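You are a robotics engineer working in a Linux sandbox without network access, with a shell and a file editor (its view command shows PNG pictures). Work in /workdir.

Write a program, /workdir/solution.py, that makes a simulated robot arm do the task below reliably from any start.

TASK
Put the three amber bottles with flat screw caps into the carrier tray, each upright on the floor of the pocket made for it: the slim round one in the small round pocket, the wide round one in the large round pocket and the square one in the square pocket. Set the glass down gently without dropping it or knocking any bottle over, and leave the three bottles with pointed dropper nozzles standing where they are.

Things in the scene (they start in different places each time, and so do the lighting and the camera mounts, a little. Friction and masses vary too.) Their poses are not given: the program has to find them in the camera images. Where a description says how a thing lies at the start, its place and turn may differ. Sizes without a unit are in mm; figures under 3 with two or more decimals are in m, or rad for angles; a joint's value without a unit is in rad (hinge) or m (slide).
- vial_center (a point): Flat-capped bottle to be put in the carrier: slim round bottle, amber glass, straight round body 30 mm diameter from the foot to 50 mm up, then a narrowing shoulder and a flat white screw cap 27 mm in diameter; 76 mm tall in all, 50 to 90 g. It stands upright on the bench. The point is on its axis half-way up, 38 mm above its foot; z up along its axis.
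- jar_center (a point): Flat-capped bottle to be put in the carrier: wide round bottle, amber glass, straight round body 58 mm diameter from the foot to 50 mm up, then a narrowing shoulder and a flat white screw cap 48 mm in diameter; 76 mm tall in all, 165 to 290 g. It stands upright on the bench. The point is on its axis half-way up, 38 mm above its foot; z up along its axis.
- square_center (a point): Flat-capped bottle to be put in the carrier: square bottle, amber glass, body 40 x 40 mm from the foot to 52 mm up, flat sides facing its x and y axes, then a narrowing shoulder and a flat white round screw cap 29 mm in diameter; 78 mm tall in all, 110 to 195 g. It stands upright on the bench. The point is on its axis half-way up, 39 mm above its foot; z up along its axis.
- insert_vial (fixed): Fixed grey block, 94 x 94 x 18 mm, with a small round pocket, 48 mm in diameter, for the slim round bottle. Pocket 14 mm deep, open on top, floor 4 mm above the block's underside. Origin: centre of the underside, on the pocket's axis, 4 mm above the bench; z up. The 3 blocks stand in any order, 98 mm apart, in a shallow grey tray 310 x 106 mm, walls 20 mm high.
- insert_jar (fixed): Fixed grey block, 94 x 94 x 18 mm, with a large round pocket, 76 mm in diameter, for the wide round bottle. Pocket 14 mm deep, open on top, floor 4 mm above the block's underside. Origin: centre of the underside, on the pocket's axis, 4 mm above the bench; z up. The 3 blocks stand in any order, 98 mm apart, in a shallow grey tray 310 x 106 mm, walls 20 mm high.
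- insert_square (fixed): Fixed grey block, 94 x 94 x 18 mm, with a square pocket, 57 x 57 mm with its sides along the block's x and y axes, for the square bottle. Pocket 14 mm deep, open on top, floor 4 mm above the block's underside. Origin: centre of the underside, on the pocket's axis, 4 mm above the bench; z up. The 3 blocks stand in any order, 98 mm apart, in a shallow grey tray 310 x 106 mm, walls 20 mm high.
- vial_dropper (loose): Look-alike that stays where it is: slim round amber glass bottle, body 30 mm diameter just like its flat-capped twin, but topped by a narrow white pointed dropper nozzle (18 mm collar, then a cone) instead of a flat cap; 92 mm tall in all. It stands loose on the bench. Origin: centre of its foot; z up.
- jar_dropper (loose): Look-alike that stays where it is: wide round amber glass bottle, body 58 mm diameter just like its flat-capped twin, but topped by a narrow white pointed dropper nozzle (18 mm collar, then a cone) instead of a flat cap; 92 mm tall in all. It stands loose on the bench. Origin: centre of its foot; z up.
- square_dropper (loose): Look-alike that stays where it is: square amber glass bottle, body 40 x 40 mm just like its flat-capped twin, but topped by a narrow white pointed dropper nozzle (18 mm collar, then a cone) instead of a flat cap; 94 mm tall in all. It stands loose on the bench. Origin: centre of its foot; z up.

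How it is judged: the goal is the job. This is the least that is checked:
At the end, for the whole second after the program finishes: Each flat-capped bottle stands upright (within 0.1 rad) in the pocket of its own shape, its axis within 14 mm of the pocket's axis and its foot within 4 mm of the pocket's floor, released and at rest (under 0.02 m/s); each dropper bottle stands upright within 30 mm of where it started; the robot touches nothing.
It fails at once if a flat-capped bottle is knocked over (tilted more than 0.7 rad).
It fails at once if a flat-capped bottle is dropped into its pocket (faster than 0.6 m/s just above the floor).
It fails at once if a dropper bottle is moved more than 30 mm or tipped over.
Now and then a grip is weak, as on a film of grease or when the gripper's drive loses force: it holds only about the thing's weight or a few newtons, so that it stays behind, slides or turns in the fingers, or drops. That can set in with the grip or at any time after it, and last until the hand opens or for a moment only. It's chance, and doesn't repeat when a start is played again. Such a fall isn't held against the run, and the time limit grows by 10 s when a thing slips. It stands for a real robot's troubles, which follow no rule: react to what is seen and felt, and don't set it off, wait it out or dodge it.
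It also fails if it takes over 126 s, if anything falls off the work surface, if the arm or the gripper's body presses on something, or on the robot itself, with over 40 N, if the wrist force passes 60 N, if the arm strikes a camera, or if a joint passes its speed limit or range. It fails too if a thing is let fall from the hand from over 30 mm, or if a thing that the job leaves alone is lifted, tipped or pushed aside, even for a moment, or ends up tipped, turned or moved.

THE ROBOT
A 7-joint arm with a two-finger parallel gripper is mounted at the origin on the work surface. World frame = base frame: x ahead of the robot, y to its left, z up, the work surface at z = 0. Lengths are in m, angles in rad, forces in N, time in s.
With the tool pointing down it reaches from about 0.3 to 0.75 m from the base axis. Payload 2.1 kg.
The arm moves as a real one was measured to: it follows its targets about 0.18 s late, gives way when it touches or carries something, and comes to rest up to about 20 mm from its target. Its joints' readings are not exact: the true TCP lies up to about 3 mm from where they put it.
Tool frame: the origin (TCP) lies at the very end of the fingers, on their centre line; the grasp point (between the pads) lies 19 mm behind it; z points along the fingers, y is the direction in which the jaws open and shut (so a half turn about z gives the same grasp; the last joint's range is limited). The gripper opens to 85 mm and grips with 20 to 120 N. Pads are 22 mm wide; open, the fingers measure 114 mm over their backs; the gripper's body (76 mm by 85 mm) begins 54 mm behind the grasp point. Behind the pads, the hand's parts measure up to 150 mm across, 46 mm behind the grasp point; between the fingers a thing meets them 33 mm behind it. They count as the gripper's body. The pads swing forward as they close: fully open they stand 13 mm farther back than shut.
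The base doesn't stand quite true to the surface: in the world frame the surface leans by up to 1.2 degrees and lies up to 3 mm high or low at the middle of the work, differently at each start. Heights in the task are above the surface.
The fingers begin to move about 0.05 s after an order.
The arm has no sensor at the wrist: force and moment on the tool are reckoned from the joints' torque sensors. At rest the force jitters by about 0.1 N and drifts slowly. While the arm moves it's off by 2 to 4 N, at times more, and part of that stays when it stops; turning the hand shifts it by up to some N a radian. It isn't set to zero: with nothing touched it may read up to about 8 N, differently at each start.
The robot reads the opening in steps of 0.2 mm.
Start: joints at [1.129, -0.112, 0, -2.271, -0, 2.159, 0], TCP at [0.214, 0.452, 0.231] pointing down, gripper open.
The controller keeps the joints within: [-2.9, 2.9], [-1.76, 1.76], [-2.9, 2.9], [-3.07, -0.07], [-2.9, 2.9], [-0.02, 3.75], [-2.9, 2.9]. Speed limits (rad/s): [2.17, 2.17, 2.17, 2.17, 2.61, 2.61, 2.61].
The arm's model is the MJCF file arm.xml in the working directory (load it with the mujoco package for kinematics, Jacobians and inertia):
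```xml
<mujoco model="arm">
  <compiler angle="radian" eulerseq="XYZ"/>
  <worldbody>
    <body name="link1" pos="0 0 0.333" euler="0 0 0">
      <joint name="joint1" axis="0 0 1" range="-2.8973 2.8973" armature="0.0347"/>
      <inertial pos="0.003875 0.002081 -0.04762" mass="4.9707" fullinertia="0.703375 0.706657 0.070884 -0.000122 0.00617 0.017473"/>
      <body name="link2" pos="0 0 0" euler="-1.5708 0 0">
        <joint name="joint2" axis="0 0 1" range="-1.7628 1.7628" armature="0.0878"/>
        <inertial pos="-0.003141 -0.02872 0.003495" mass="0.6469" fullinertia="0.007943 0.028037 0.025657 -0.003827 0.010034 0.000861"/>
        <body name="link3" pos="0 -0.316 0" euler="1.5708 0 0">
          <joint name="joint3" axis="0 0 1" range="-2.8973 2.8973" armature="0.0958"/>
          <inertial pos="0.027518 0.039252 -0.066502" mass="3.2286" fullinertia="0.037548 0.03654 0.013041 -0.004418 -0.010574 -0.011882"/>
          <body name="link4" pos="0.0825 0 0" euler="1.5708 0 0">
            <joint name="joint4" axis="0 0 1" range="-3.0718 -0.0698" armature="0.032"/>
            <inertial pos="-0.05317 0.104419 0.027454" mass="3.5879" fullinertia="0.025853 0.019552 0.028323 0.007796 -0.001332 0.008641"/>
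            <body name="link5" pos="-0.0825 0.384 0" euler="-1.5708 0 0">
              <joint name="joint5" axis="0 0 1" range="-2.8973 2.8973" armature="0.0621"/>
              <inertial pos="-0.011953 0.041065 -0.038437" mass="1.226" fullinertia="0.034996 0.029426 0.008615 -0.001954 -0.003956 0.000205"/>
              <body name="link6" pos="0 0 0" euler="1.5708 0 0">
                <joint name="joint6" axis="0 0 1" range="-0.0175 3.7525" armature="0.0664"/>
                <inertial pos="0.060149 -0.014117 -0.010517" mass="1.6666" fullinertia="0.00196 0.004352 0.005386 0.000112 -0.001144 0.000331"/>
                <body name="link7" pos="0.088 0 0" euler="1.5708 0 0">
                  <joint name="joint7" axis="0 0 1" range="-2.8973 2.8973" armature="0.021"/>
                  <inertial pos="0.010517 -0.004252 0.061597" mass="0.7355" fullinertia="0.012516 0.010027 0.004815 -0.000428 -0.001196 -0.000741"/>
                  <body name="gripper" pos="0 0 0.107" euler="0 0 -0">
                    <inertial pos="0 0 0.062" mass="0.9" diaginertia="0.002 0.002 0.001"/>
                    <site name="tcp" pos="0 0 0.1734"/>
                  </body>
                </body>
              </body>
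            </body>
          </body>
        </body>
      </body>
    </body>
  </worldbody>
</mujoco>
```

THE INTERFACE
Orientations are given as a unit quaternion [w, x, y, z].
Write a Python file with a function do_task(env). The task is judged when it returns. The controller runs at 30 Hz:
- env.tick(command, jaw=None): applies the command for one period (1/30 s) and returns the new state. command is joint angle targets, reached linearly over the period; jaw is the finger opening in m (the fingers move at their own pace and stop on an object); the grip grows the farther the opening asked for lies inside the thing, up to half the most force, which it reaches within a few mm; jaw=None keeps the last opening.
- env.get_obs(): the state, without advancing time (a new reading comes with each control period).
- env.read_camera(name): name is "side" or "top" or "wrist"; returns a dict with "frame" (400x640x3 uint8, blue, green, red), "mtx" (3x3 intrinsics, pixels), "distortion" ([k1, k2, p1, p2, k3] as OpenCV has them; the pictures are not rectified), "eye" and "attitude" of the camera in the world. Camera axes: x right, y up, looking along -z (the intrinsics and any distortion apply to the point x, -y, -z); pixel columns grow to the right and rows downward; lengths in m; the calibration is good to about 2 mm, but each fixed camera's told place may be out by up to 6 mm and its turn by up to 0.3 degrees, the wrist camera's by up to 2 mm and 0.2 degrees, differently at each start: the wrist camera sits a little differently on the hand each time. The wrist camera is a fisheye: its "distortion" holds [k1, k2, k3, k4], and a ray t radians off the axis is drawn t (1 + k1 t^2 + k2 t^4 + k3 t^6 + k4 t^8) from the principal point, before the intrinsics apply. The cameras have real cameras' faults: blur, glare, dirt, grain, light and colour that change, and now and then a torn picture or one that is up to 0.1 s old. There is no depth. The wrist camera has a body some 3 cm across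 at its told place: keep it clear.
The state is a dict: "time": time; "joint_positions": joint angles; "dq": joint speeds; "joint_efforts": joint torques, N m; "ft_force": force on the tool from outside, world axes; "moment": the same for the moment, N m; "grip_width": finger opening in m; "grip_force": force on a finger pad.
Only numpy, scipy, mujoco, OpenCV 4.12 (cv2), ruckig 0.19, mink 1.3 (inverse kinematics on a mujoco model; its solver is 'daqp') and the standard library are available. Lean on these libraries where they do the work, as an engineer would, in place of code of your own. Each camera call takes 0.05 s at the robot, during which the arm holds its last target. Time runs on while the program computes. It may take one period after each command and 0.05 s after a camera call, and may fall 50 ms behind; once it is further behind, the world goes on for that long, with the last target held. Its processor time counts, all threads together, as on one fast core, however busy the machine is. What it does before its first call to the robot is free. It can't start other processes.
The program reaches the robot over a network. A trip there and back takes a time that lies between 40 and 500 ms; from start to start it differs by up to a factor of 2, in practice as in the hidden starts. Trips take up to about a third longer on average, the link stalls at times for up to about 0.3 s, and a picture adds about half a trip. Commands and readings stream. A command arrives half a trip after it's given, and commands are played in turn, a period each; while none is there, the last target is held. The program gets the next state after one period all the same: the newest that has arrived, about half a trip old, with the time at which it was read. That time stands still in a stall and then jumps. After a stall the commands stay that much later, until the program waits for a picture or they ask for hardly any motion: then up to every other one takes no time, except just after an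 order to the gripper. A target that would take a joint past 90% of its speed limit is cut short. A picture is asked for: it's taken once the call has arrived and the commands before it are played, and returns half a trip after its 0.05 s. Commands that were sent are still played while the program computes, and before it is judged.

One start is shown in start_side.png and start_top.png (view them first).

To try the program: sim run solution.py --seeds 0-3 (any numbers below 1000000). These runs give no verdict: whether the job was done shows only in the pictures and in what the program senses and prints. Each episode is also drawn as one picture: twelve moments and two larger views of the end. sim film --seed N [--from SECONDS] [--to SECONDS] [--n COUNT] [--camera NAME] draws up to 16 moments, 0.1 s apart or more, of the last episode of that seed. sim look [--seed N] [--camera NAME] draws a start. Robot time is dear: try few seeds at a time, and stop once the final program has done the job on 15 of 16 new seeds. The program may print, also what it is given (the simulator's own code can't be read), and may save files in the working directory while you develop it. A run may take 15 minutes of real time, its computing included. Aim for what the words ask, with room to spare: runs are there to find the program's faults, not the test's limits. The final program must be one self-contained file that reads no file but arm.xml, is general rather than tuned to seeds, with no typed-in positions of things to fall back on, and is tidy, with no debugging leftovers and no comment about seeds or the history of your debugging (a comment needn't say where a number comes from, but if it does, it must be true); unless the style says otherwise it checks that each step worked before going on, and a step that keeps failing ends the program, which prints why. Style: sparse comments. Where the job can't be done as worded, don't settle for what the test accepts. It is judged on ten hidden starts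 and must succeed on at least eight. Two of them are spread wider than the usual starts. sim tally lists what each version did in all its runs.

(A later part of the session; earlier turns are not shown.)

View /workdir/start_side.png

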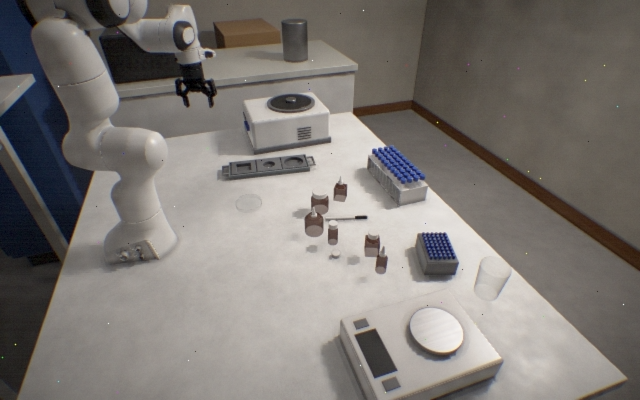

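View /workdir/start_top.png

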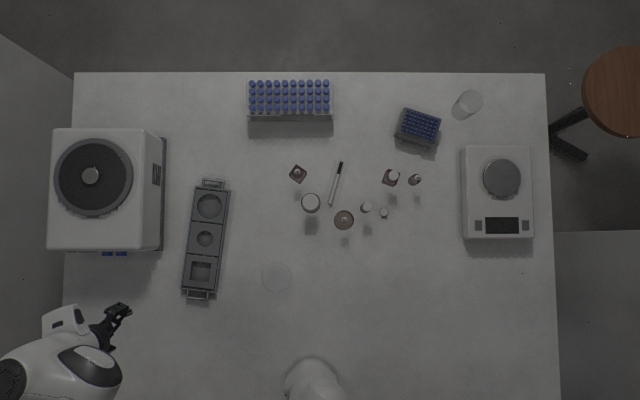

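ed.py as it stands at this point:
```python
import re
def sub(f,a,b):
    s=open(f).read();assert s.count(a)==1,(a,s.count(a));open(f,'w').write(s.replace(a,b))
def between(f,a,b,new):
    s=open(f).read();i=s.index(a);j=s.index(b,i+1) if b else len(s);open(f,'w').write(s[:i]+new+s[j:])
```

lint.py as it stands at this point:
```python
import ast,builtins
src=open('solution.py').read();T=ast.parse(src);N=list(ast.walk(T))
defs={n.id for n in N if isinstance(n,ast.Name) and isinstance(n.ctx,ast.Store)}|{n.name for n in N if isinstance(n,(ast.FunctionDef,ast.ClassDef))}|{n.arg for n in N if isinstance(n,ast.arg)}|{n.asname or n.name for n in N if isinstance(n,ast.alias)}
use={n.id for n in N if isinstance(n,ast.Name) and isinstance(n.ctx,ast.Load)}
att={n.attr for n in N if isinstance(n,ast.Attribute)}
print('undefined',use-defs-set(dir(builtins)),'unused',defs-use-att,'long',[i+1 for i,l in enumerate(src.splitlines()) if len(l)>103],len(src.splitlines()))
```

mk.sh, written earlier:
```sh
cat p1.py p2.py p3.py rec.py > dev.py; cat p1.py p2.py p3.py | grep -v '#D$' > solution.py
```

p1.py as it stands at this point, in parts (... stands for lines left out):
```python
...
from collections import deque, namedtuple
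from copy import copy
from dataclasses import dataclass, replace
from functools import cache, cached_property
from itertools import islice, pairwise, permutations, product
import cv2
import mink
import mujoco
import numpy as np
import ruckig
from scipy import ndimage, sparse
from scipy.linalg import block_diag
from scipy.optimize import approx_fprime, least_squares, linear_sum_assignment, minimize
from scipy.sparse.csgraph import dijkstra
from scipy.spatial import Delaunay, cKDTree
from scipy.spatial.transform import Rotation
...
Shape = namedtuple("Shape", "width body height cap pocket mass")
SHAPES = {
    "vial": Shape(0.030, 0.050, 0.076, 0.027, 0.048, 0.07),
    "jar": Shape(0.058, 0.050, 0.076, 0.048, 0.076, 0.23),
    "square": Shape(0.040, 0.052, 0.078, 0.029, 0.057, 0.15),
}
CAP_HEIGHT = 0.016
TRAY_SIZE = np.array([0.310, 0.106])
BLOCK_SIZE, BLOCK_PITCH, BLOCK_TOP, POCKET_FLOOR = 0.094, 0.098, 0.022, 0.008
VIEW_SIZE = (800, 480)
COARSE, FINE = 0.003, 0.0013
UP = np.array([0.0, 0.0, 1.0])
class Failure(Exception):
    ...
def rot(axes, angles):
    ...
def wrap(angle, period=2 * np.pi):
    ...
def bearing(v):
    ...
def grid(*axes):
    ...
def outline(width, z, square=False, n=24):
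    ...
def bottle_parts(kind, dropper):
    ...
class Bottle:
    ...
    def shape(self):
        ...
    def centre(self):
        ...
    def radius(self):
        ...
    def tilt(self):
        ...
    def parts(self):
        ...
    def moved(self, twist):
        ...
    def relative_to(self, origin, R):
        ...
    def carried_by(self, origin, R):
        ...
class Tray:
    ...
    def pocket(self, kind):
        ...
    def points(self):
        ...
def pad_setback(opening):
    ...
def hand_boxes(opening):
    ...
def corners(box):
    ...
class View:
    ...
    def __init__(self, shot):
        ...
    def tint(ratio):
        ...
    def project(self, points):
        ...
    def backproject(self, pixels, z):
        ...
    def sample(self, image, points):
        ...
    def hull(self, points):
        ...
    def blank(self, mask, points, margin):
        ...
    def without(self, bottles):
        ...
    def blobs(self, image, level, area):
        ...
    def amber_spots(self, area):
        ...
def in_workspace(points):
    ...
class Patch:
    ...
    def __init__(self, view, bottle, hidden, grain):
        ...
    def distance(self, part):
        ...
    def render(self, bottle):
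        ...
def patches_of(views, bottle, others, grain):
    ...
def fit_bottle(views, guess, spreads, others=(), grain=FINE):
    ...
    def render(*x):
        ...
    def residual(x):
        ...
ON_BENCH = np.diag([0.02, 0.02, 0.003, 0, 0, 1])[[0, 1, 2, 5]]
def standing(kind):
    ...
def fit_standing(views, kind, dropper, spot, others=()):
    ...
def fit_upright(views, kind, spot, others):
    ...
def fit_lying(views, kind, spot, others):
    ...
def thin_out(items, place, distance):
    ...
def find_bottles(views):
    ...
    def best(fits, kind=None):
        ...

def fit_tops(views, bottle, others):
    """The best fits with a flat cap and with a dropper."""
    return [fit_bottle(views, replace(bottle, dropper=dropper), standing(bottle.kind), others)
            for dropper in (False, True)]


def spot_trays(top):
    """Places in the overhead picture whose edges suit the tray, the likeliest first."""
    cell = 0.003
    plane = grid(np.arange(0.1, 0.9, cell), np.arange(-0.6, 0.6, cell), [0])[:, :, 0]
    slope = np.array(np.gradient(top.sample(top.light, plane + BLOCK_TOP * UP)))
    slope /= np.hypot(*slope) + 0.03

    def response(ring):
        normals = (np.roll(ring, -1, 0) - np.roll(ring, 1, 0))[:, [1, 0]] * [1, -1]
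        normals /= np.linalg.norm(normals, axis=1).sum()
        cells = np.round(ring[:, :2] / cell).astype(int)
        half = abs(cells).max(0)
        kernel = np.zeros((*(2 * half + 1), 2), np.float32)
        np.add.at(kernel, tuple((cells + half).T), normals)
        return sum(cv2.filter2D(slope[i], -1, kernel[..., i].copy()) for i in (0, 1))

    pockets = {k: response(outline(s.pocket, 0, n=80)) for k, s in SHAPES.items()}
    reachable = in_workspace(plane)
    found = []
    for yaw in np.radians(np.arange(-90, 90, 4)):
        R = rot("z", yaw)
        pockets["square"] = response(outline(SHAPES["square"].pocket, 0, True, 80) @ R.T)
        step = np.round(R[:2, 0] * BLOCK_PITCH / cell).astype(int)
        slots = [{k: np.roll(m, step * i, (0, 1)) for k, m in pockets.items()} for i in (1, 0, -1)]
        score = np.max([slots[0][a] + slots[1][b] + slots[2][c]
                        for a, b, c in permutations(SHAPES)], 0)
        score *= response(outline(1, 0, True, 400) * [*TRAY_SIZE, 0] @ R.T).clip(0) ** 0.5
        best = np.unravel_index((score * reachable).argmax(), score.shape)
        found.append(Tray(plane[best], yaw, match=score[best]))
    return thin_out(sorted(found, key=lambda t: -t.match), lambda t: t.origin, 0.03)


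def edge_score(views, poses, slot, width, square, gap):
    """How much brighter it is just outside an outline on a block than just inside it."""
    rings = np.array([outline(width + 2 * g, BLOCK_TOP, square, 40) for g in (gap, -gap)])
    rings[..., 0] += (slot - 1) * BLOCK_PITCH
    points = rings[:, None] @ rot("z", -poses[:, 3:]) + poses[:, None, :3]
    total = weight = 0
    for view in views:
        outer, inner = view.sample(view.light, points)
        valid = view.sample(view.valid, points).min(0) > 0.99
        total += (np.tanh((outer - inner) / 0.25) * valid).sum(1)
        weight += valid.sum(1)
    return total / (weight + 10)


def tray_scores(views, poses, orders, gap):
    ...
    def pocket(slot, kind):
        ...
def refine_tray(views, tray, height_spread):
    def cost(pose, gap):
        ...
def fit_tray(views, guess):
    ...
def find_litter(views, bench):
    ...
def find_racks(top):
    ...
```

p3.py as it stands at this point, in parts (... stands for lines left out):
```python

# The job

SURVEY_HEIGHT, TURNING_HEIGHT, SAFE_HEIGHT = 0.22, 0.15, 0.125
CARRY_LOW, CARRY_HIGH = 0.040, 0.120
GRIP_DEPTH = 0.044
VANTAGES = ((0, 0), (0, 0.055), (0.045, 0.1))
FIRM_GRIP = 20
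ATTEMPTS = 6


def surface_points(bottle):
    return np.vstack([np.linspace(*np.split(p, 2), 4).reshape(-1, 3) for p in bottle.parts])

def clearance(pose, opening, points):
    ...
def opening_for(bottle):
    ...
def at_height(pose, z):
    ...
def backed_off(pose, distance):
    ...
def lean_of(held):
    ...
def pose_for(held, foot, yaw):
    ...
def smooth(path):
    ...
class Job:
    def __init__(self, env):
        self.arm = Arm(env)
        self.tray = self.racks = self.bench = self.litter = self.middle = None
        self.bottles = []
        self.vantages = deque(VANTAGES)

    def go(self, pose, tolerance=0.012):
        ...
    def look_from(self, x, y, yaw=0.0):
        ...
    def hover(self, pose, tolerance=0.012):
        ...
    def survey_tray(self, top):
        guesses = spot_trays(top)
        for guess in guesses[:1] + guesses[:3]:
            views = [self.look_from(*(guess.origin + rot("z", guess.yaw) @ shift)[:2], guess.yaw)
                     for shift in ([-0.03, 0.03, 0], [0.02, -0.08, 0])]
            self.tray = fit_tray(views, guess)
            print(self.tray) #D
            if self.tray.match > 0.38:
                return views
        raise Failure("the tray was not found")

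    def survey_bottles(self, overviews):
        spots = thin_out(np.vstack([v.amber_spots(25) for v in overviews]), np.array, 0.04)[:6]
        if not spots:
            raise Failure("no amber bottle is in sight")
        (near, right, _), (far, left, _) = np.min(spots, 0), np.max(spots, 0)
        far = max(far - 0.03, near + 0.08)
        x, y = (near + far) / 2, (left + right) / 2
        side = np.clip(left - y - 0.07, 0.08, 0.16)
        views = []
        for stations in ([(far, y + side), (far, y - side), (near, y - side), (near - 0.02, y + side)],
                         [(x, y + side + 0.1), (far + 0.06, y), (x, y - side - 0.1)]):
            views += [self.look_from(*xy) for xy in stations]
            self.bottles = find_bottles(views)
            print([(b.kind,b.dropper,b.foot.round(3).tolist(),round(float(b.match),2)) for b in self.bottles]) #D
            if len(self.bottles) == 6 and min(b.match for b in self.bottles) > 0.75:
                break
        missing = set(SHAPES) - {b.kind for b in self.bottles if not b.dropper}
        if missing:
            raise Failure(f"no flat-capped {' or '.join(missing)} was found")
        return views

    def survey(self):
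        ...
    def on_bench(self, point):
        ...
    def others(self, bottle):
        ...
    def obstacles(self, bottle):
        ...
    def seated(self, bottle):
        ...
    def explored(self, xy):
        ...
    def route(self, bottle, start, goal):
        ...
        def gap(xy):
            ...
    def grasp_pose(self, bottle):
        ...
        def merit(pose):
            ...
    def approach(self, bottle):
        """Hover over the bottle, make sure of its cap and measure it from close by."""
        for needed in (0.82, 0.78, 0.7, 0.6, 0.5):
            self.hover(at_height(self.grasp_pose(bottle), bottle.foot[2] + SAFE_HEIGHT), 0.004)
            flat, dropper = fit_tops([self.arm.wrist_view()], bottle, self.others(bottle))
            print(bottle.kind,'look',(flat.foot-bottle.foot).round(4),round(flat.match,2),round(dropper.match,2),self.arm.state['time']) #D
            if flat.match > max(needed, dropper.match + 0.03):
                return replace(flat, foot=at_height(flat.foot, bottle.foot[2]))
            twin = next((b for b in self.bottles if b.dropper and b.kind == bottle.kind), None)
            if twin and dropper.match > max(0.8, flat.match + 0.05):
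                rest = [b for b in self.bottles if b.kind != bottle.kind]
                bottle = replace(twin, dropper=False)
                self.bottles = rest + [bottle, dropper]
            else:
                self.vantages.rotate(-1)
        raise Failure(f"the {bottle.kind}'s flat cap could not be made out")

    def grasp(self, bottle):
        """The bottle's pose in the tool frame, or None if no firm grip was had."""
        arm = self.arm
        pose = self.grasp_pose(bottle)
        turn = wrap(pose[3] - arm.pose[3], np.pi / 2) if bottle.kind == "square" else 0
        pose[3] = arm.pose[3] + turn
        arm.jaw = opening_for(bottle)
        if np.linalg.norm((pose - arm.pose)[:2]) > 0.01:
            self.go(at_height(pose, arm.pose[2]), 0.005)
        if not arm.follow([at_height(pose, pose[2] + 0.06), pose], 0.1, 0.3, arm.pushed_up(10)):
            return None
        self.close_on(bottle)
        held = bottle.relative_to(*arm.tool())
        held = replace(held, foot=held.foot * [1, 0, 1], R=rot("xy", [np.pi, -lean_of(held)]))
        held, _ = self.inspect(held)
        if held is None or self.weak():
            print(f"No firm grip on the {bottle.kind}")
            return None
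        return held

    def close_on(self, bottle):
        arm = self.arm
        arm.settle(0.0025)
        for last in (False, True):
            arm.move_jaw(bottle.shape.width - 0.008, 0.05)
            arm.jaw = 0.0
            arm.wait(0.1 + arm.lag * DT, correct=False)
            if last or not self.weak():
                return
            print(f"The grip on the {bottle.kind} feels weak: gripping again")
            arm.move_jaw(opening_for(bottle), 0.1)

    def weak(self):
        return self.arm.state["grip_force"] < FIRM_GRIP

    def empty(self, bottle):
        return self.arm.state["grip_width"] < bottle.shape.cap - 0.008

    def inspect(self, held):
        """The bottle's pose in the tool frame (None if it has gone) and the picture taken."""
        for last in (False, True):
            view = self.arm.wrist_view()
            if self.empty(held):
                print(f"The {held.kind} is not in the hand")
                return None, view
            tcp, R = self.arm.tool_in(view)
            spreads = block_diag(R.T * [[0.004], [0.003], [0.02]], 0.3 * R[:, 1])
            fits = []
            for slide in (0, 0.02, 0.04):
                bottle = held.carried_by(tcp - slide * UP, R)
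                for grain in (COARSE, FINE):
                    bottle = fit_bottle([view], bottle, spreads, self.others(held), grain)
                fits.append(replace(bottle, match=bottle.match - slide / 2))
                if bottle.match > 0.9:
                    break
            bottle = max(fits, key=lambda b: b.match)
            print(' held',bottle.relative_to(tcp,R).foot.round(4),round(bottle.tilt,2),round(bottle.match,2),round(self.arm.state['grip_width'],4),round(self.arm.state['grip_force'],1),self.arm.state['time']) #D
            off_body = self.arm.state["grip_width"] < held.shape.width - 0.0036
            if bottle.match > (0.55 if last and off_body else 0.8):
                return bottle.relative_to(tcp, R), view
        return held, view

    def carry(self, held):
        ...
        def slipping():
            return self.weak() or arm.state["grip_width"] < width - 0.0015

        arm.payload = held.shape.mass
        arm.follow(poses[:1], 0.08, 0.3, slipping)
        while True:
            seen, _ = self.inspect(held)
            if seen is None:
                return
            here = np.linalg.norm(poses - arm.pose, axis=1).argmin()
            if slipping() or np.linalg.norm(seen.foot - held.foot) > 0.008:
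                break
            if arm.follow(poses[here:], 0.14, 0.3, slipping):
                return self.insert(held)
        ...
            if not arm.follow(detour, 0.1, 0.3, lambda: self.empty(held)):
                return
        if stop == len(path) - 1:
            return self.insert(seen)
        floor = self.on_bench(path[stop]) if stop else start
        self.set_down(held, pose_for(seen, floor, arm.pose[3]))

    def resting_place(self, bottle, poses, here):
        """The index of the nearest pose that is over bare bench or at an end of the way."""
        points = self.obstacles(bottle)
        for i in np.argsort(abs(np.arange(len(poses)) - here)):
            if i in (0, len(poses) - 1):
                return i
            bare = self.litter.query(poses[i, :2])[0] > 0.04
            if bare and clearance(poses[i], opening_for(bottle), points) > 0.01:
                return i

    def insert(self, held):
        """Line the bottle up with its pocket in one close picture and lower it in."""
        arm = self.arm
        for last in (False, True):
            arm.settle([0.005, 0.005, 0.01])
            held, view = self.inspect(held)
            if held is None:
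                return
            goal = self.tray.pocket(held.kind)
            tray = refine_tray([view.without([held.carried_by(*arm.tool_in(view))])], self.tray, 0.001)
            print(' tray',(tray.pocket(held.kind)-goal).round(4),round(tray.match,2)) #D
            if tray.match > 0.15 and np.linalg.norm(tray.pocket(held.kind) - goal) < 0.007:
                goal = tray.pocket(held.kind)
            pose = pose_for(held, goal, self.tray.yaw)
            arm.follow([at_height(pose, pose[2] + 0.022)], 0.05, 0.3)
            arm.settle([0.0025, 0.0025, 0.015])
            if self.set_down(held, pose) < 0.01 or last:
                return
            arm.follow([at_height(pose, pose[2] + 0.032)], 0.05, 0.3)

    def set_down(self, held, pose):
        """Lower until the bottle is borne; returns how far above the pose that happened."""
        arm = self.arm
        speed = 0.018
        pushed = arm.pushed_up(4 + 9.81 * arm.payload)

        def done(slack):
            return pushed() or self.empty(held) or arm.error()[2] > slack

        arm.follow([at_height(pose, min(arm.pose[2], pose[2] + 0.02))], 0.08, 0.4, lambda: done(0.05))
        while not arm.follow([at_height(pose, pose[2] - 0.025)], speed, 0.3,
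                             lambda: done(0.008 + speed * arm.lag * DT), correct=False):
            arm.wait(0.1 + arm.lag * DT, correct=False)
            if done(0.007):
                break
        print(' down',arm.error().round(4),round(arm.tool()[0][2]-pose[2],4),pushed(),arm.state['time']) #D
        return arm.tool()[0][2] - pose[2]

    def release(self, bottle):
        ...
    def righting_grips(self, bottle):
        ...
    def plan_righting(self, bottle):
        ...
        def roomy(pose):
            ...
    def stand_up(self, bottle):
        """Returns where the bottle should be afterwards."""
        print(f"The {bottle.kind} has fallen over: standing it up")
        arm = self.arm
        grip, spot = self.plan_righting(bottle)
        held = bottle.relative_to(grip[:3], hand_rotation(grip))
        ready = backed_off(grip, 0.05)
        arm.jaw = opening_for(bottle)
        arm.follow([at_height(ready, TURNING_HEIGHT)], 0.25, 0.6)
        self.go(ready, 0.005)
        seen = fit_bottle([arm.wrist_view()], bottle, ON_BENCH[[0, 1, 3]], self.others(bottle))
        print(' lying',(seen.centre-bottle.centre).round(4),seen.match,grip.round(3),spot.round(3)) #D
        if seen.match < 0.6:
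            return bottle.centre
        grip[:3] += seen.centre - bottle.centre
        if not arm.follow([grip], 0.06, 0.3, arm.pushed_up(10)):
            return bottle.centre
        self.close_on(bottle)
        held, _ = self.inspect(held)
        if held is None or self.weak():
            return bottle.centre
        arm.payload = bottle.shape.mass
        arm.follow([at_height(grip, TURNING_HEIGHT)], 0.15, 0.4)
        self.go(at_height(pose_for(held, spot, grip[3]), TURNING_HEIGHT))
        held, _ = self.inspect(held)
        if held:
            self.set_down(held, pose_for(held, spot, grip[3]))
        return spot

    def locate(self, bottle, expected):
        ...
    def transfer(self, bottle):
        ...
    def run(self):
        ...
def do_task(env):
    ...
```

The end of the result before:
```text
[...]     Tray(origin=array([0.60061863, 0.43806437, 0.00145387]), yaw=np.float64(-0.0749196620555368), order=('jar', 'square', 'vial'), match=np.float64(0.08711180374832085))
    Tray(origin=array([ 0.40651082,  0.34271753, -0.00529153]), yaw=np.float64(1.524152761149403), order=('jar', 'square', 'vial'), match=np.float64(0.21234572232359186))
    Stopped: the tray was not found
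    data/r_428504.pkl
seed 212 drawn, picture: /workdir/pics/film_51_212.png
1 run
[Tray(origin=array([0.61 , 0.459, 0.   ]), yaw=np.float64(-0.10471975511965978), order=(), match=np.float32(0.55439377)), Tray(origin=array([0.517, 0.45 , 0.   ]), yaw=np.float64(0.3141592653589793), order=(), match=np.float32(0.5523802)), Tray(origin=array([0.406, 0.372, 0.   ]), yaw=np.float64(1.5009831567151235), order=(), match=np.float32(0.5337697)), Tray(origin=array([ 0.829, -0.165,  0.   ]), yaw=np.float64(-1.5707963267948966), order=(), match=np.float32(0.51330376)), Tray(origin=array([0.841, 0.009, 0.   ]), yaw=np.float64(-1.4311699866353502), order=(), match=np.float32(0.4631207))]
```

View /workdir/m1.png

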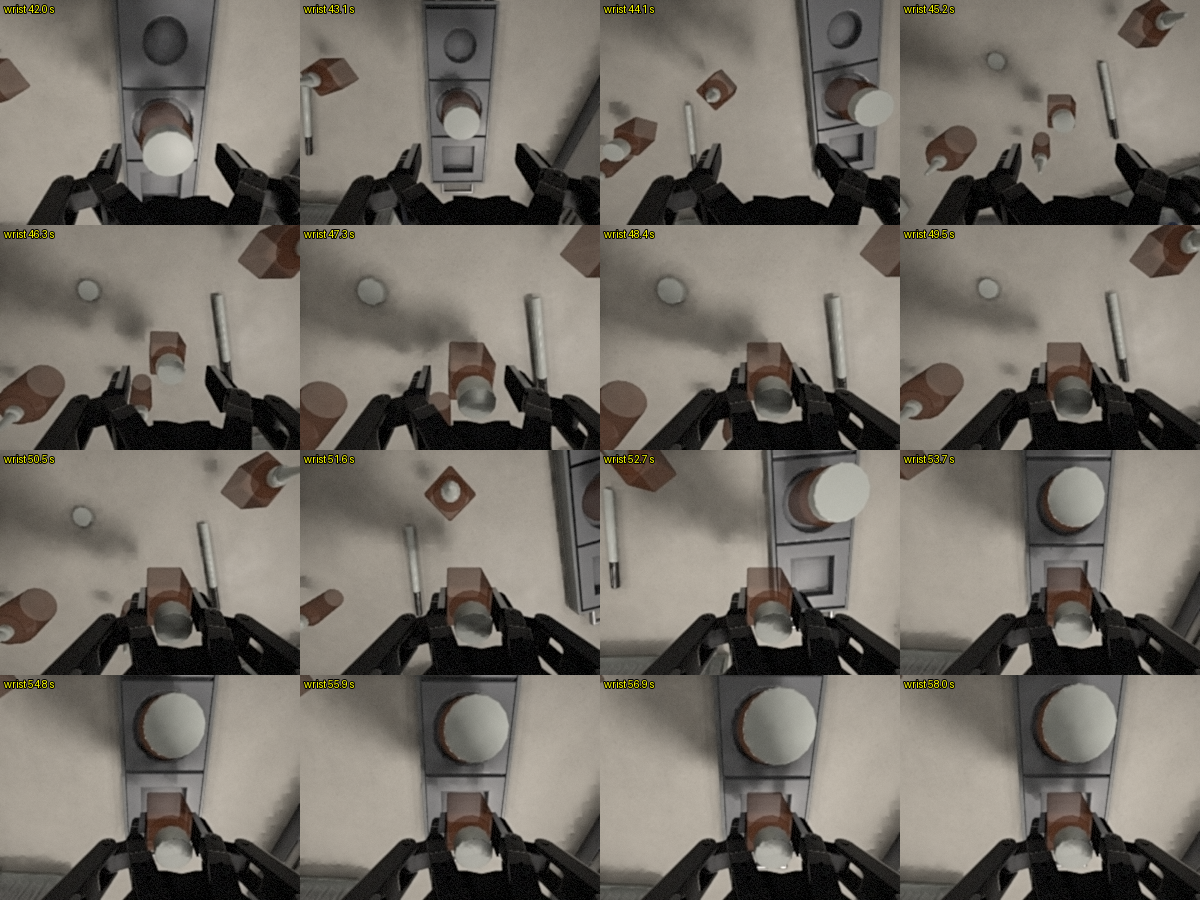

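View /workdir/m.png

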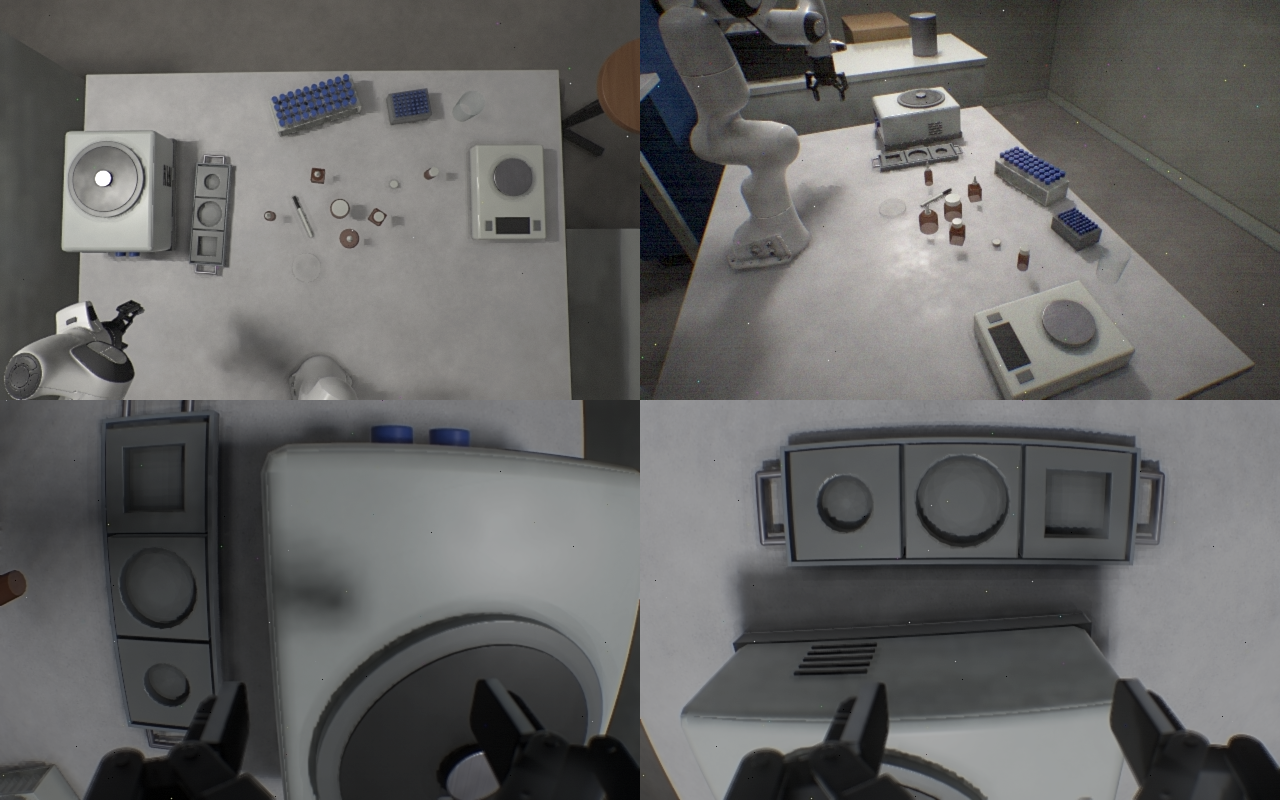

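```bash
cd /workdir; sim film --seed 215 --from 56.6 --to 60.4 --n 16 --camera wrist; cp $(ls -t pics/part*|head -1) m1.png; cp m1.png f215.png; sim run dev.py --seeds 215 | cut -c1-200
```

View /workdir/f215.png

```text
picture: /workdir/pics/part_3_215.png
seed 215: ran (62.84 s, 9.07 s of it while the program computed)
  peaks (forces smoothed over 0.04 s; joint_speed as a share of its limit): {'wrist_N': 7.56, 'joint_speed': 0.59}
  printed:
    Tray(origin=array([ 0.50041419,  0.2250567 , -0.00578141]), yaw=np.float64(0.22028533325842162), order=('vial', 'jar', 'square'), match=np.float64(0.7535824890714206))
    [('vial', False, [0.402, -0.385, -0.0], 0.91), ('vial', True, [0.623, -0.161, -0.003], 0.86), ('jar', False, [0.683, 0.114, -0.005], 0.74), ('jar', True, [0.579, -0.3, 0.002], 0.94), ('square', Fa
    [('vial', False, [0.402, -0.383, 0.001], 0.84), ('vial', True, [0.623, -0.162, -0.004], 0.86), ('jar', False, [0.684, 0.114, -0.007], 0.85), ('jar', True, [0.58, -0.3, 0.001], 0.9), ('square', Fal
    jar look [-0.0027  0.0026 -0.001 ] 0.95 0.38 29.8667
     held [0.0016 0.0013 0.0314] 0.02 0.83 0.0556 63.9 32.8667
     route 0.035 227
     held [0.002  0.0013 0.0308] 0.03 0.82 0.0556 63.8 34.1167
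     held [0.0012 0.0013 0.0311] 0.01 0.85 0.0556 63.8 36.7917
     tray [-0.0021  0.0023  0.0001] 0.36
     down [0.0018 0.0016 0.0122] 0.0024 True 40.2167
     under 0.92 0.02
     LOCATED [-0.0004  0.0017 -0.0016] 0.016 0.92 43.275
    The jar stands in its pocket
    square look [-0.0022  0.0021 -0.001 ] 0.92 0.68 45.5417
     held [ 0.016  -0.0002  0.0448] 0.1 0.82 0.0387 62.6 48.5
     route 0.016 384
     held [ 0.0159 -0.0008  0.0451] 0.01 0.84 0.0387 62.2 50.0917
     held [ 0.0123 -0.0012  0.0502] 0.1 0.86 0.0387 62.3 53.975
     tray [-0.0022  0.0021 -0.0001] 0.35
     down [0.0001 0.0015 0.0125] -0.0028 False 58.2583
     under 0.96 1.57
     LOCATED [-0.0244  0.0007  0.009 ] 1.571 0.96 61.1917
    The square has fallen over: standing it up
    Stopped: the square has fallen over where it cannot be stood up
    data/r_438666.pkl
seed 215 drawn, picture: /workdir/pics/film_52_215.png
1 run
```

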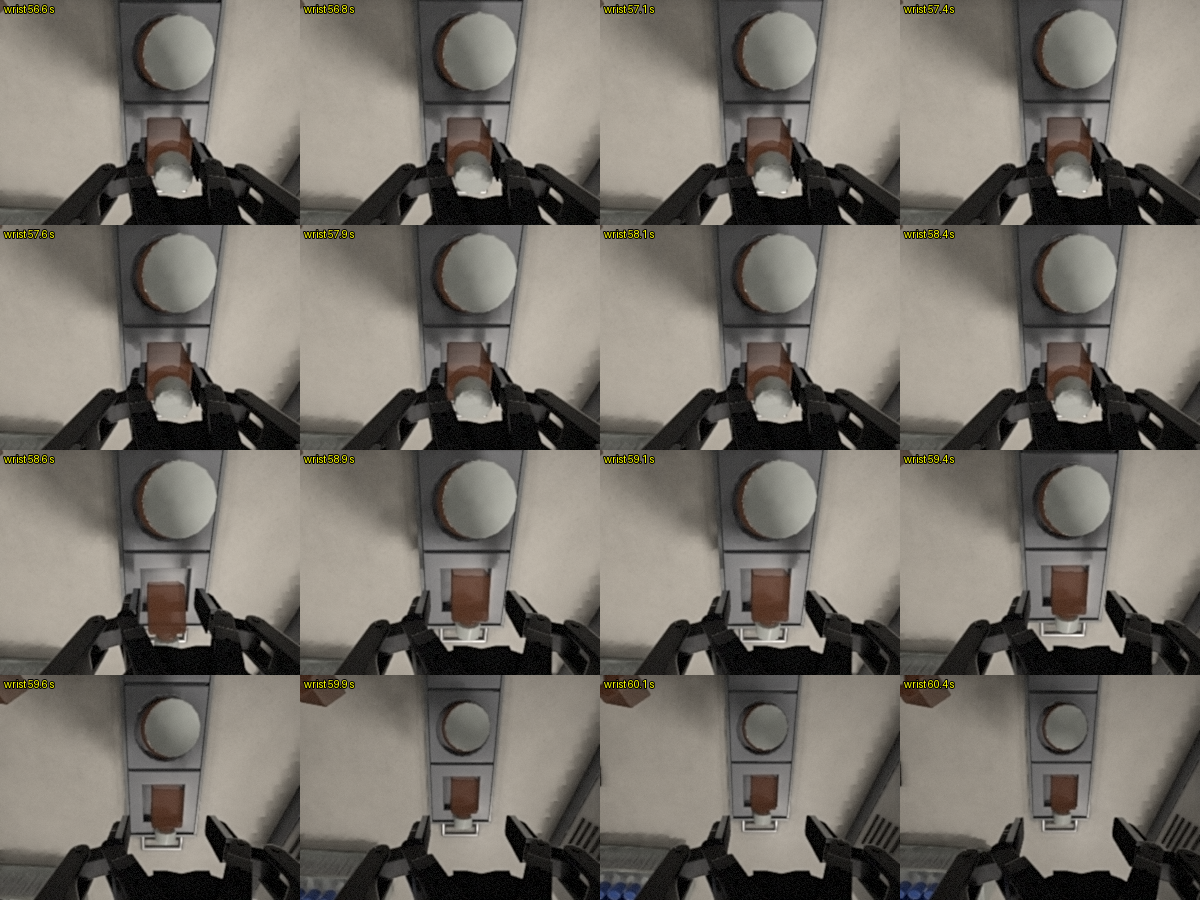

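```bash
cd /workdir; python - <<'E'
from ed import *
between('p1.py','def spot_trays','def edge_score','''def spot_trays(view):
    """Places in the picture that show three pockets with dark seams between, the likeliest first."""
    cell = 0.003
    plane = grid(np.arange(0.1, 0.9, cell), np.arange(-0.6, 0.6, cell), [0])[:, :, 0]
    light = view.sample(view.light, plane + BLOCK_TOP * UP)
    valid = ndimage.minimum_filter(view.sample(view.valid, plane + BLOCK_TOP * UP), 5)
    slope = np.array(np.gradient(light)) * valid
    slope /= np.hypot(*slope) + 0.03
    lines = cv2.morphologyEx(light, cv2.MORPH_BLACKHAT, np.ones((5, 5))) * valid
    lines = lines / (lines + 0.08)
    lines = cv2.GaussianBlur(lines, (0, 0), 0.7) - cv2.GaussianBlur(lines, (0, 0), 3)

    def response(image, points, weights):
        cells = np.round(points[:, :2] / cell).astype(int)
        half = abs(cells).max(0)
        kernel = np.zeros(2 * half + 1, np.float32)
        np.add.at(kernel, tuple((cells + half).T), weights / len(points))
        return cv2.filter2D(image, -1, kernel)

    def pocket(kind, R):
        ring = outline(SHAPES[kind].pocket, 0, kind == "square", 80) @ R.T
        along = np.roll(ring, -1, 0) - np.roll(ring, 1, 0)
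        along /= np.linalg.norm(along, axis=1).mean()
        return (response(slope[0], ring, along[:, 1]) - response(slope[1], ring, along[:, 0])).clip(0.03)

    pockets = {kind: pocket(kind, np.eye(3)) for kind in SHAPES}
    seams = np.vstack([outline(BLOCK_PITCH, 0, True, 160) + [i * BLOCK_PITCH, 0, 0] for i in (-1, 0, 1)])
    reachable = in_workspace(plane)
    found = []
    for yaw in np.radians(np.arange(-90, 90, 2.5)):
        R = rot("z", yaw)
        pockets["square"] = pocket("square", R)
        step = np.round(R[:2, 0] * BLOCK_PITCH / cell).astype(int)
        slots = [{k: np.roll(m, step * i, (0, 1)) for k, m in pockets.items()} for i in (1, 0, -1)]
        score = np.max([slots[0][a] * slots[1][b] * slots[2][c]
                        for a, b, c in permutations(SHAPES)], 0)
        score = np.cbrt(score) * response(lines, seams @ R.T, 1.0) * reachable
        best = np.unravel_index(score.argmax(), score.shape)
        found.append(Tray(plane[best], yaw, match=score[best]))
    return thin_out(sorted(found, key=lambda t: -t.match), lambda t: t.origin, 0.03)


''')
E
cat > t7.py <<'E'
from p1 import *
import pickle,glob,time
def show(n,v):
  t=time.time();T=spot_trays(v);print(n,[(t.origin[:2].round(3).tolist(),round(float(t.yaw),2),round(float(t.match)*1000,1)) for t in T[:3]],round(time.time()-t,1))
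for f in sorted(glob.glob('data/[rs]_4*')):
  P,L=pickle.load(open(f,'rb'));S=[p for p in P if p['name']=='top']
  show(f[5:13],View(S[0]))
  if '428504' in f:
    for p in P[7:9]:show('  wrist',View(p))
for f in ['start_top.png','pics/look_8.png','pics/look_6.png']:show(f,View({**S[0],'frame':cv2.imread(f)}))
E
OMP_NUM_THREADS=1 python t7.py
```

```text
r_400881 [([0.412, 0.321], -0.13, 146.8), ([0.418, 0.396], 1.48, 17.7), ([0.835, 0.0], -1.27, 16.2)] 2.0
r_425705 [([0.514, 0.27], 0.13, 105.9), ([0.415, 0.261], 0.04, 31.8), ([0.829, 0.027], -1.44, 24.4)] 1.7
r_428504 [([0.502, 0.336], -0.09, 83.1), ([0.829, 0.012], -1.27, 26.1), ([0.604, 0.39], 1.53, 19.2)] 1.3
  wrist [([0.502, 0.333], -0.09, 175.6), ([0.61, 0.42], 1.48, 28.3), ([0.403, 0.318], 1.53, 23.7)] 1.3
  wrist [([0.505, 0.333], -0.09, 101.6), ([0.601, 0.327], -0.04, 62.3), ([0.499, 0.231], 1.53, 21.4)] 1.3
r_433225 [([0.526, 0.303], 0.09, 58.1), ([0.427, 0.291], 0.17, 29.3), ([0.619, 0.342], -1.44, 11.7)] 1.3
r_435423 [([0.538, 0.189], 0.0, 116.7), ([0.841, 0.003], -1.27, 41.2), ([0.442, 0.165], -1.53, 13.2)] 1.6
r_438666 [([0.496, 0.231], 0.22, 161.4), ([0.571, 0.348], -1.35, 19.9), ([0.829, 0.012], -1.4, 18.2)] 1.6
r_460006 [([0.514, 0.159], 0.22, 167.0), ([0.823, 0.051], -1.57, 17.9), ([0.439, 0.018], -1.4, 12.8)] 1.3
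r_469656 [([0.463, 0.282], -0.04, 134.0), ([0.799, 0.072], 1.44, 17.7), ([0.562, 0.375], -1.57, 10.0)] 1.3
s_415594 [([0.433, 0.249], -0.26, 120.5), ([0.529, 0.234], -0.13, 32.3), ([0.835, -0.045], 1.44, 18.5)] 1.8
s_422449 [([0.415, 0.285], -0.17, 102.7), ([0.424, 0.315], -0.31, 31.1), ([0.805, 0.078], -1.4, 30.2)] 1.7
s_425705 [([0.514, 0.27], 0.13, 106.5), ([0.415, 0.261], 0.04, 32.4), ([0.829, 0.027], -1.44, 24.4)] 1.8
s_430694 [([0.535, 0.318], 0.09, 87.9), ([0.847, 0.012], -1.44, 17.5), ([0.847, 0.063], -1.48, 14.4)] 1.6
s_433225 [([0.526, 0.303], 0.09, 57.3), ([0.427, 0.291], 0.17, 29.4), ([0.619, 0.342], -1.44, 12.3)] 1.6
s_435423 [([0.538, 0.189], 0.0, 116.7), ([0.841, 0.003], -1.27, 41.2), ([0.442, 0.165], -1.53, 13.2)] 2.0
start_top.png [([0.433, 0.339], -0.13, 102.4), ([0.544, 0.423], 1.44, 15.6), ([0.553, 0.042], 0.26, 8.0)] 1.8
pics/look_8.png [([0.517, 0.294], 0.04, 132.8), ([0.826, 0.018], 1.18, 24.5), ([0.517, 0.264], -0.13, 19.0)] 1.8
pics/look_6.png [([0.469, 0.303], -0.09, 136.6), ([0.799, 0.081], 1.4, 16.8), ([0.829, 0.051], 1.44, 15.9)] 1.8
```

```bash
cd /workdir; python - <<'E'
from ed import *
f='p1.py'
sub(f,'''        return (response(slope[0], ring, along[:, 1]) - response(slope[1], ring, along[:, 0])).clip(0.03)
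''','''        outward = response(slope[0], ring, along[:, 1]) - response(slope[1], ring, along[:, 0])
        return outward.clip(0.03)
''')
sub(f,'''    seams = np.vstack([outline(BLOCK_PITCH, 0, True, 160) + [i * BLOCK_PITCH, 0, 0] for i in (-1, 0, 1)])''','''    seams = BLOCK_PITCH * np.vstack([outline(1, 0, True, 160) + [i, 0, 0] for i in (-1, 0, 1)])''')
f='p3.py'
between(f,'        for guess in guesses[:1]','            views = [self.look_from(*(guess','''        for _ in range(4):
            guess = guesses.pop(0)
''')
sub(f,'''                return views
        raise Failure("the tray''','''                return views
            guesses = sorted(guesses + spot_trays(views[-1]), key=lambda t: -t.match)
        raise Failure("the tray''')
sub(f,'for b in self.bottles) > 0.75','for b in self.bottles) > 0.7')
sub(f,'(0.82, 0.78, 0.7, 0.6, 0.5)','(0.87, 0.84, 0.78, 0.7, 0.6, 0.55)')
sub(f,'''        self.vantages = deque''','''        self.sees_grip = False
        self.vantages = deque''')
between(f,'    def inspect','    def carry','''    def fit_held(self, view, held, spreads):
        """Fit the bottle in the hand; spreads are along the tool's axes and about the jaws' axis."""
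        tcp, R = self.arm.tool_in(view)
        twists = block_diag(R.T, R[:, 1]) * np.c_[list(spreads)]
        fits = []
        for slide in (0, 0.02, 0.04):
            bottle = held.carried_by(tcp - slide * UP, R)
            for grain in (COARSE, FINE):
                bottle = fit_bottle([view], bottle, twists[twists.any(1)], self.others(held), grain)
            fits.append(replace(bottle, match=bottle.match - slide / 2))
            if bottle.match > 0.9:
                break
        b=max(fits, key=lambda b: b.match);print(' held',b.relative_to(tcp,R).foot.round(4),held.foot.round(4),round(b.tilt,2),round(b.match,2),round(self.arm.state['grip_width'],4),self.sees_grip,self.arm.state['time']) #D
        return max(fits, key=lambda b: b.match).relative_to(tcp, R)

    def check_grip(self, held):
        """Confirm a new grip. Pictures of it count only if they agree with where the bottle stood."""
        seen = self.fit_held(self.arm.wrist_view(), held, FREE_IN_HAND)
        if self.weak() or self.empty(held):
            print(f"No firm grip on the {held.kind}")
            return None
        self.sees_grip = (seen.match > 0.92 and abs(lean_of(seen) - lean_of(held)) < 0.05
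                          and np.linalg.norm((seen.foot - held.foot) / [0.004, 0.004, 0.007]) < 1)
        return seen if self.sees_grip else held

    def inspect(self, held):
        """The bottle's pose in the tool frame (None if it has gone) and the picture taken."""
        view = self.arm.wrist_view()
        if self.empty(held):
            print(f"The {held.kind} is not in the hand")
            return None, view
        if self.sees_grip and (seen := self.fit_held(view, held, FREE_IN_HAND)).match > 0.92:
            return seen, view
        off_body = self.arm.state["grip_width"] < held.shape.width - 0.0036
        if (off_body or self.weak()) and (seen := self.fit_held(view, held, SLIDING)).match > 0.55:
            return seen, view
        return held, view

''')
sub(f,'FIRM_GRIP = ','FREE_IN_HAND, SLIDING = (0.004, 0.003, 0.02, 0.3), (0, 0, 0.02, 0)\nFIRM_GRIP = ')
between(f,'''        held = replace(held, foot=held.foot * [1, 0, 1]''','    def close_on','''        squared_up = rot("xy", [np.pi, -lean_of(held)])
        return self.check_grip(replace(held, foot=held.foot * [1, 0, 1], R=squared_up))

''')
sub(f,'''        held, _ = self.inspect(held)
        if held is None or self.weak():
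''','''        held = self.check_grip(held)
        if held is None:
''')
between(f,'''                return self.insert(held)''','    def resting_place','''                if self.insert(held):
                    return
                poses, here = poses[:-1], len(poses) - 2
                break

        print(f"The {held.kind} is not held as it should be: setting it down")
        foot = seen.carried_by(*arm.tool()).foot
        if foot[2] < self.on_bench(foot)[2] + 0.013:
            # It has all but landed; lifting it by the edge of its cap could topple it.
            self.set_down(held, at_height(arm.pose, arm.pose[2] - 0.005))
            return
        pocket = len(path) - 1
        stop = self.resting_place(held, poses - [0, 0, height, 0, 0], here, (0, pocket))
        print(here,stop) #D
        if abs(stop - here) > 3:
            detour = [pose_for(seen, self.on_bench(path[i]) + height * UP, yaws[i])
                      for i in np.linspace(here, stop, abs(stop - here) + 1).round().astype(int)]
            if not arm.follow(detour, 0.1, 0.3, lambda: self.empty(held)):
                return
        if stop == pocket:
            floor = self.tray.pocket(held.kind)
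            self.go(at_height(pose_for(seen, floor, arm.pose[3]), arm.pose[2]), [0.004, 0.004, 0.015])
        else:
            floor = self.on_bench(path[stop]) if stop else start
        self.set_down(held, pose_for(seen, floor, arm.pose[3]))

''')
sub(f,'poses, here):','poses, here, ends):')
sub(f,'if i in (0, len(poses) - 1):','if i in ends:')
between(f,'    def insert','    def set_down','''    def insert(self, held):
        """Line the bottle up with its pocket and lower it in; False if it met the rim."""
        arm = self.arm
        arm.settle([0.005, 0.005, 0.01])
        held, view = self.inspect(held)
        if held is None:
            return True
        goal = self.tray.pocket(held.kind)
        tray = refine_tray([view.without([held.carried_by(*arm.tool_in(view))])], self.tray, 0.001)
        print(' tray',(tray.pocket(held.kind)-goal).round(4),round(tray.match,2)) #D
        if tray.match > 0.15 and np.linalg.norm(tray.pocket(held.kind) - goal) < 0.006:
            goal = tray.pocket(held.kind)
        pose = pose_for(held, goal, self.tray.yaw)
        arm.follow([at_height(pose, pose[2] + 0.022)], 0.05, 0.3)
        arm.settle([0.0025, 0.0025, 0.015])
        if self.set_down(held, pose) < 0.0095:
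            return True
        held, _ = self.inspect(held)
        if held is None or held.carried_by(*arm.tool()).foot[2] - goal[2] < 0.008:
            return True
        arm.follow([at_height(pose, pose[2] + 0.032)], 0.05, 0.3)
        return False

''')
E
sh mk.sh; python lint.py; sim run dev.py --seeds 212,215 | cut -c1-170
cat > rim.py <<'E'

_ins=Job.insert
def ins(self,held):
    # test harness: spoil the first insertion so that the bottle meets the rim
    if not getattr(self,'spoilt',0):
        self.spoilt=1;self.sees_grip=False;held=replace(held,foot=held.foot+[.017,0,0])
    return _ins(self,held)
Job.insert=ins
E
(cat dev.py rim.py inj.py; echo "TICKS=2;KIND=3") > dev_rim.py; sim run dev_rim.py --seeds 4 | cut -c1-170
```

```text
undefined {'why'} unused {'__init__', 'do_task', 'TRAY_SIZE', '_'} long [] 1155
seed 212: ran (79.27 s, 3.77 s of it while the program computed)
  peaks (forces smoothed over 0.04 s; joint_speed as a share of its limit): {'wrist_N': 8.26, 'joint_speed': 0.49}
  printed:
    Tray(origin=array([ 0.50450014,  0.33064739, -0.00138238]), yaw=np.float64(-0.0757892535478173), order=('square', 'jar', 'vial'), match=np.float64(0.720799715262304))
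    [('vial', False, [0.615, -0.34, 0.01], 0.94), ('vial', True, [0.497, 0.144, -0.0], 0.93), ('jar', False, [0.517, -0.065, 0.001], 0.91), ('jar', True, [0.427, -0.093, 
    jar look [-0.0016  0.0027 -0.0012] 0.94 0.37 18.15
     held [0.0002 0.0025 0.0301] [-0.0009  0.      0.0322] 0.03 0.98 0.0554 False 22.0083
     route 0.035 485
     held [0.0003 0.0024 0.0301] [0.0002 0.0025 0.0301] 0.03 0.98 0.0554 True 23.375
     held [-0.0002  0.0026  0.029 ] [0.0002 0.0025 0.0301] 0.03 0.98 0.0554 True 27.9667
     tray [-0.0025  0.0019 -0.0003] 0.42
     down [0.0002 0.0007 0.0128] 0.0047 False 31.4
     under 0.95 0.03
     LOCATED [-0.0011  0.0011  0.0021] 0.032 0.95 34.4417
    The jar stands in its pocket
    square look [-0.0001  0.0005 -0.0015] 0.94 0.68 37.4
     held [0.0017 0.0022 0.0355] [ 0.0012 -0.      0.0333] 0.02 0.98 0.0387 True 40.55
     route 0.034 714
     held [0.0015 0.0023 0.0346] [0.0017 0.0022 0.0355] 0.02 0.98 0.0387 True 41.8917
     held [0.0013 0.0025 0.0341] [0.0017 0.0022 0.0355] 0.02 0.98 0.0387 True 48.2083
     tray [-0.0041  0.0011 -0.0005] 0.17
     down [-0.0001  0.001   0.0129] 0.0 True 51.8917
     under 0.95 0.02
     LOCATED [-0.0029  0.002  -0.0003] 0.023 0.95 54.9667
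    The square stands in its pocket
    vial look [ 0.0037  0.0029 -0.0005] 0.93 0.69 58.5333
     held [0.     0.0022 0.0326] [-0.0012  0.      0.0324] 0.03 0.98 0.0278 True 62.3667
     route 0.037 730
     held [-0.0003  0.0024  0.0319] [0.     0.0022 0.0326] 0.02 0.98 0.0278 True 63.6833
     held [-0.0003  0.0023  0.0317] [0.     0.0022 0.0326] 0.03 0.98 0.0278 True 69.9167
     tray [-0.0023  0.0024 -0.0002] 0.38
     down [-0.0001  0.0013  0.0134] 0.0041 True 73.375
     under 0.95 0.03
     LOCATED [-0.0007  0.0031  0.0005] 0.025 0.95 76.4583
    The vial stands in its pocket
    data/r_428504.pkl
seed 215: ran (77.88 s, 4.68 s of it while the program computed)
  peaks (forces smoothed over 0.04 s; joint_speed as a share of its limit): {'wrist_N': 7.51, 'joint_speed': 0.59}
  printed:
    Tray(origin=array([ 0.5003643 ,  0.22498805, -0.00576249]), yaw=np.float64(0.22058824870201355), order=('vial', 'jar', 'square'), match=np.float64(0.7554769649480942)
    [('vial', False, [0.402, -0.385, -0.0], 0.91), ('vial', True, [0.623, -0.161, -0.003], 0.85), ('jar', False, [0.683, 0.114, -0.005], 0.73), ('jar', True, [0.579, -0.3
    jar look [-0.0015  0.0022 -0.0012] 0.95 0.38 19.325
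     held [-0.0007  0.0013  0.0331] [-0.0022  0.      0.0317] 0.01 0.83 0.0556 False 22.3833
     route 0.037 222
     tray [-0.0019  0.0026  0.0002] 0.37
     down [0.0014 0.0017 0.0122] 0.003 True 29.675
     under 0.94 0.01
     LOCATED [ 0.001   0.0014 -0.0015] 0.015 0.94 32.675
    The jar stands in its pocket
    square look [-0.0026  0.0013 -0.0009] 0.9 0.67 34.9333
     held [ 0.0173 -0.0006  0.0497] [ 0.0011 -0.      0.0331] 0.09 0.8 0.0387 False 37.9167
     route 0.028 385
     tray [-0.0023  0.0029 -0.0002] 0.29
     down [0.     0.0006 0.0127] 0.0005 False 46.5917
     under 0.91 0.02
     LOCATED [ 0.0006  0.0007 -0.003 ] 0.018 0.91 49.6167
    The square stands in its pocket
    vial look [ 0.0014  0.0016 -0.0013] 0.58 0.39 52.975
    vial look [ 0.0013  0.0017 -0.0001] 0.96 0.77 54.8917
     held [0.0036 0.0017 0.0243] [-0.0011 -0.      0.032 ] 0.1 0.76 0.0278 False 60.7833
     route 0.044 600
     tray [-0.0012  0.0012  0.0002] 0.2
     down [0.0008 0.001  0.0102] 0.0015 True 70.7
     under 0.7 0.04
     under 0.94 0.01
     LOCATED [ 0.0005  0.0017 -0.0011] 0.009 0.94 75.2083
    The vial stands in its pocket
    data/r_438666.pkl
seed 212 drawn, picture: /workdir/pics/film_54_212.png
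seed 215 drawn, picture: /workdir/pics/film_54_215.png
2 run
seed 4: ran (111.08 s, 3.98 s of it while the program computed)
  peaks (forces smoothed over 0.04 s; joint_speed as a share of its limit): {'wrist_N': 8.38, 'joint_speed': 0.51}
  printed:
    Tray(origin=array([ 0.54033852,  0.31496001, -0.0039654 ]), yaw=np.float64(0.06860132798123629), order=('vial', 'square', 'jar'), match=np.float64(0.7225108248041873)
    [('vial', False, [0.585, -0.25, 0.001], 0.95), ('vial', True, [0.6, -0.007, -0.002], 0.95), ('jar', False, [0.517, -0.107, -0.001], 0.94), ('jar', True, [0.48, 0.036,
    jar look [-0.0004  0.0024 -0.0006] 0.97 0.4 17.7167
     held [-0.0021  0.0011  0.0321] [-0.0027  0.      0.0329] 0.0 0.98 0.0556 False 21.6417
     route 0.041 662
     held [-0.0021  0.0012  0.0319] [-0.0021  0.0011  0.0321] 0.0 0.98 0.0556 True 22.9917
     tray [-0.0016  0.0029 -0.0002] 0.42
     down [-0.0007  0.0003  0.0129] 0.0157 True 31.7833
    The jar is not held as it should be: setting it down
    660 543
     down [ 0.0016 -0.0006  0.0129] 0.0024 True 37.8333
     under 0.97 0.01
     LOCATED [-0.0156 -0.1127 -0.008 ] 0.006 0.97 41.0583
    jar look [-0.0001  0.0002 -0.0001] 0.98 0.41 43.225
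     held [-0.0002  0.0011  0.0335] [-0.0001  0.      0.0344] 0.0 0.98 0.0556 False 46.375
     route 0.163 119
     held [-0.0004  0.0012  0.0327] [-0.0002  0.0011  0.0335] 0.0 0.98 0.0556 True 47.65
     held [-0.0005  0.0013  0.0325] [-0.0002  0.0011  0.0335] 0.0 0.99 0.0556 True 49.7
     tray [-0.0019  0.0028 -0.0002] 0.43
     down [0.0003 0.0018 0.0127] 0.0017 True 53.225
     under 0.98 0.01
     LOCATED [-0.0013  0.0033  0.0005] 0.01 0.98 56.3583
    The jar stands in its pocket
    square look [ 0.0007  0.003  -0.0012] 0.96 0.74 59.4333
     held [0.0004 0.0007 0.0353] [-0.0001  0.      0.033 ] 0.01 0.98 0.0387 True 63.1167
     route 0.035 504
     held [0.0003 0.0008 0.035 ] [0.0004 0.0007 0.0353] 0.01 0.97 0.0387 True 64.475
     held [-0.0003  0.0013  0.0335] [0.0004 0.0007 0.0353] 0.01 0.99 0.0387 True 69.375
     tray [-0.002   0.0019 -0.    ] 0.47
     down [-0.0018 -0.0003  0.0129] 0.0024 True 73.3667
     under 0.98 0.02
     LOCATED [-0.004  -0.0002  0.0008] 0.023 0.98 76.7
    The square stands in its pocket
    vial look [ 0.0017  0.0026 -0.0002] 0.96 0.73 79.875
     held [-0.0005  0.0011  0.0318] [-0.0008  0.      0.0323] 0.01 0.98 0.0278 True 83.8083
     route 0.047 683
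     held [-0.0007  0.0013  0.0317] [-0.0005  0.0011  0.0318] 0.0 0.98 0.0278 True 85.1333
    INJECT 86.4667
     held [-0.0024  0.0018  0.0676] [-0.0005  0.0011  0.0318] 0.01 0.96 0.0234 True 87.2
    The vial is not held as it should be: setting it down
     down [-0.0022  0.0005  0.0074] 0.0054 True 88.1417
     under 0.95 0.0
     LOCATED [ 0.0032 -0.4333 -0.0038] 0.002 0.95 90.9583
    vial look [-0.0001  0.0001 -0.0001] 0.96 0.74 92.125
     held [-0.      0.0011  0.0311] [-0.0002  0.      0.0317] 0.0 0.98 0.028 True 95.3
     route 0.047 494
     held [-0.0002  0.0012  0.0305] [-0.      0.0011  0.0311] 0.0 0.98 0.0291 True 96.6333
     held [-0.0001  0.0013  0.0303] [-0.      0.0011  0.0311] 0.01 0.98 0.0291 True 101.25
     tray [-0.0013  0.0009  0.0007] 0.22
     down [-0.0005  0.0004  0.0109] -0.0001 True 104.8083
     under 0.96 0.01
     LOCATED [-0.0023 -0.0005 -0.    ] 0.014 0.96 107.925
    The vial stands in its pocket
    data/r_430694.pkl
seed 4 drawn, picture: /workdir/pics/film_55_4.png
1 run
```

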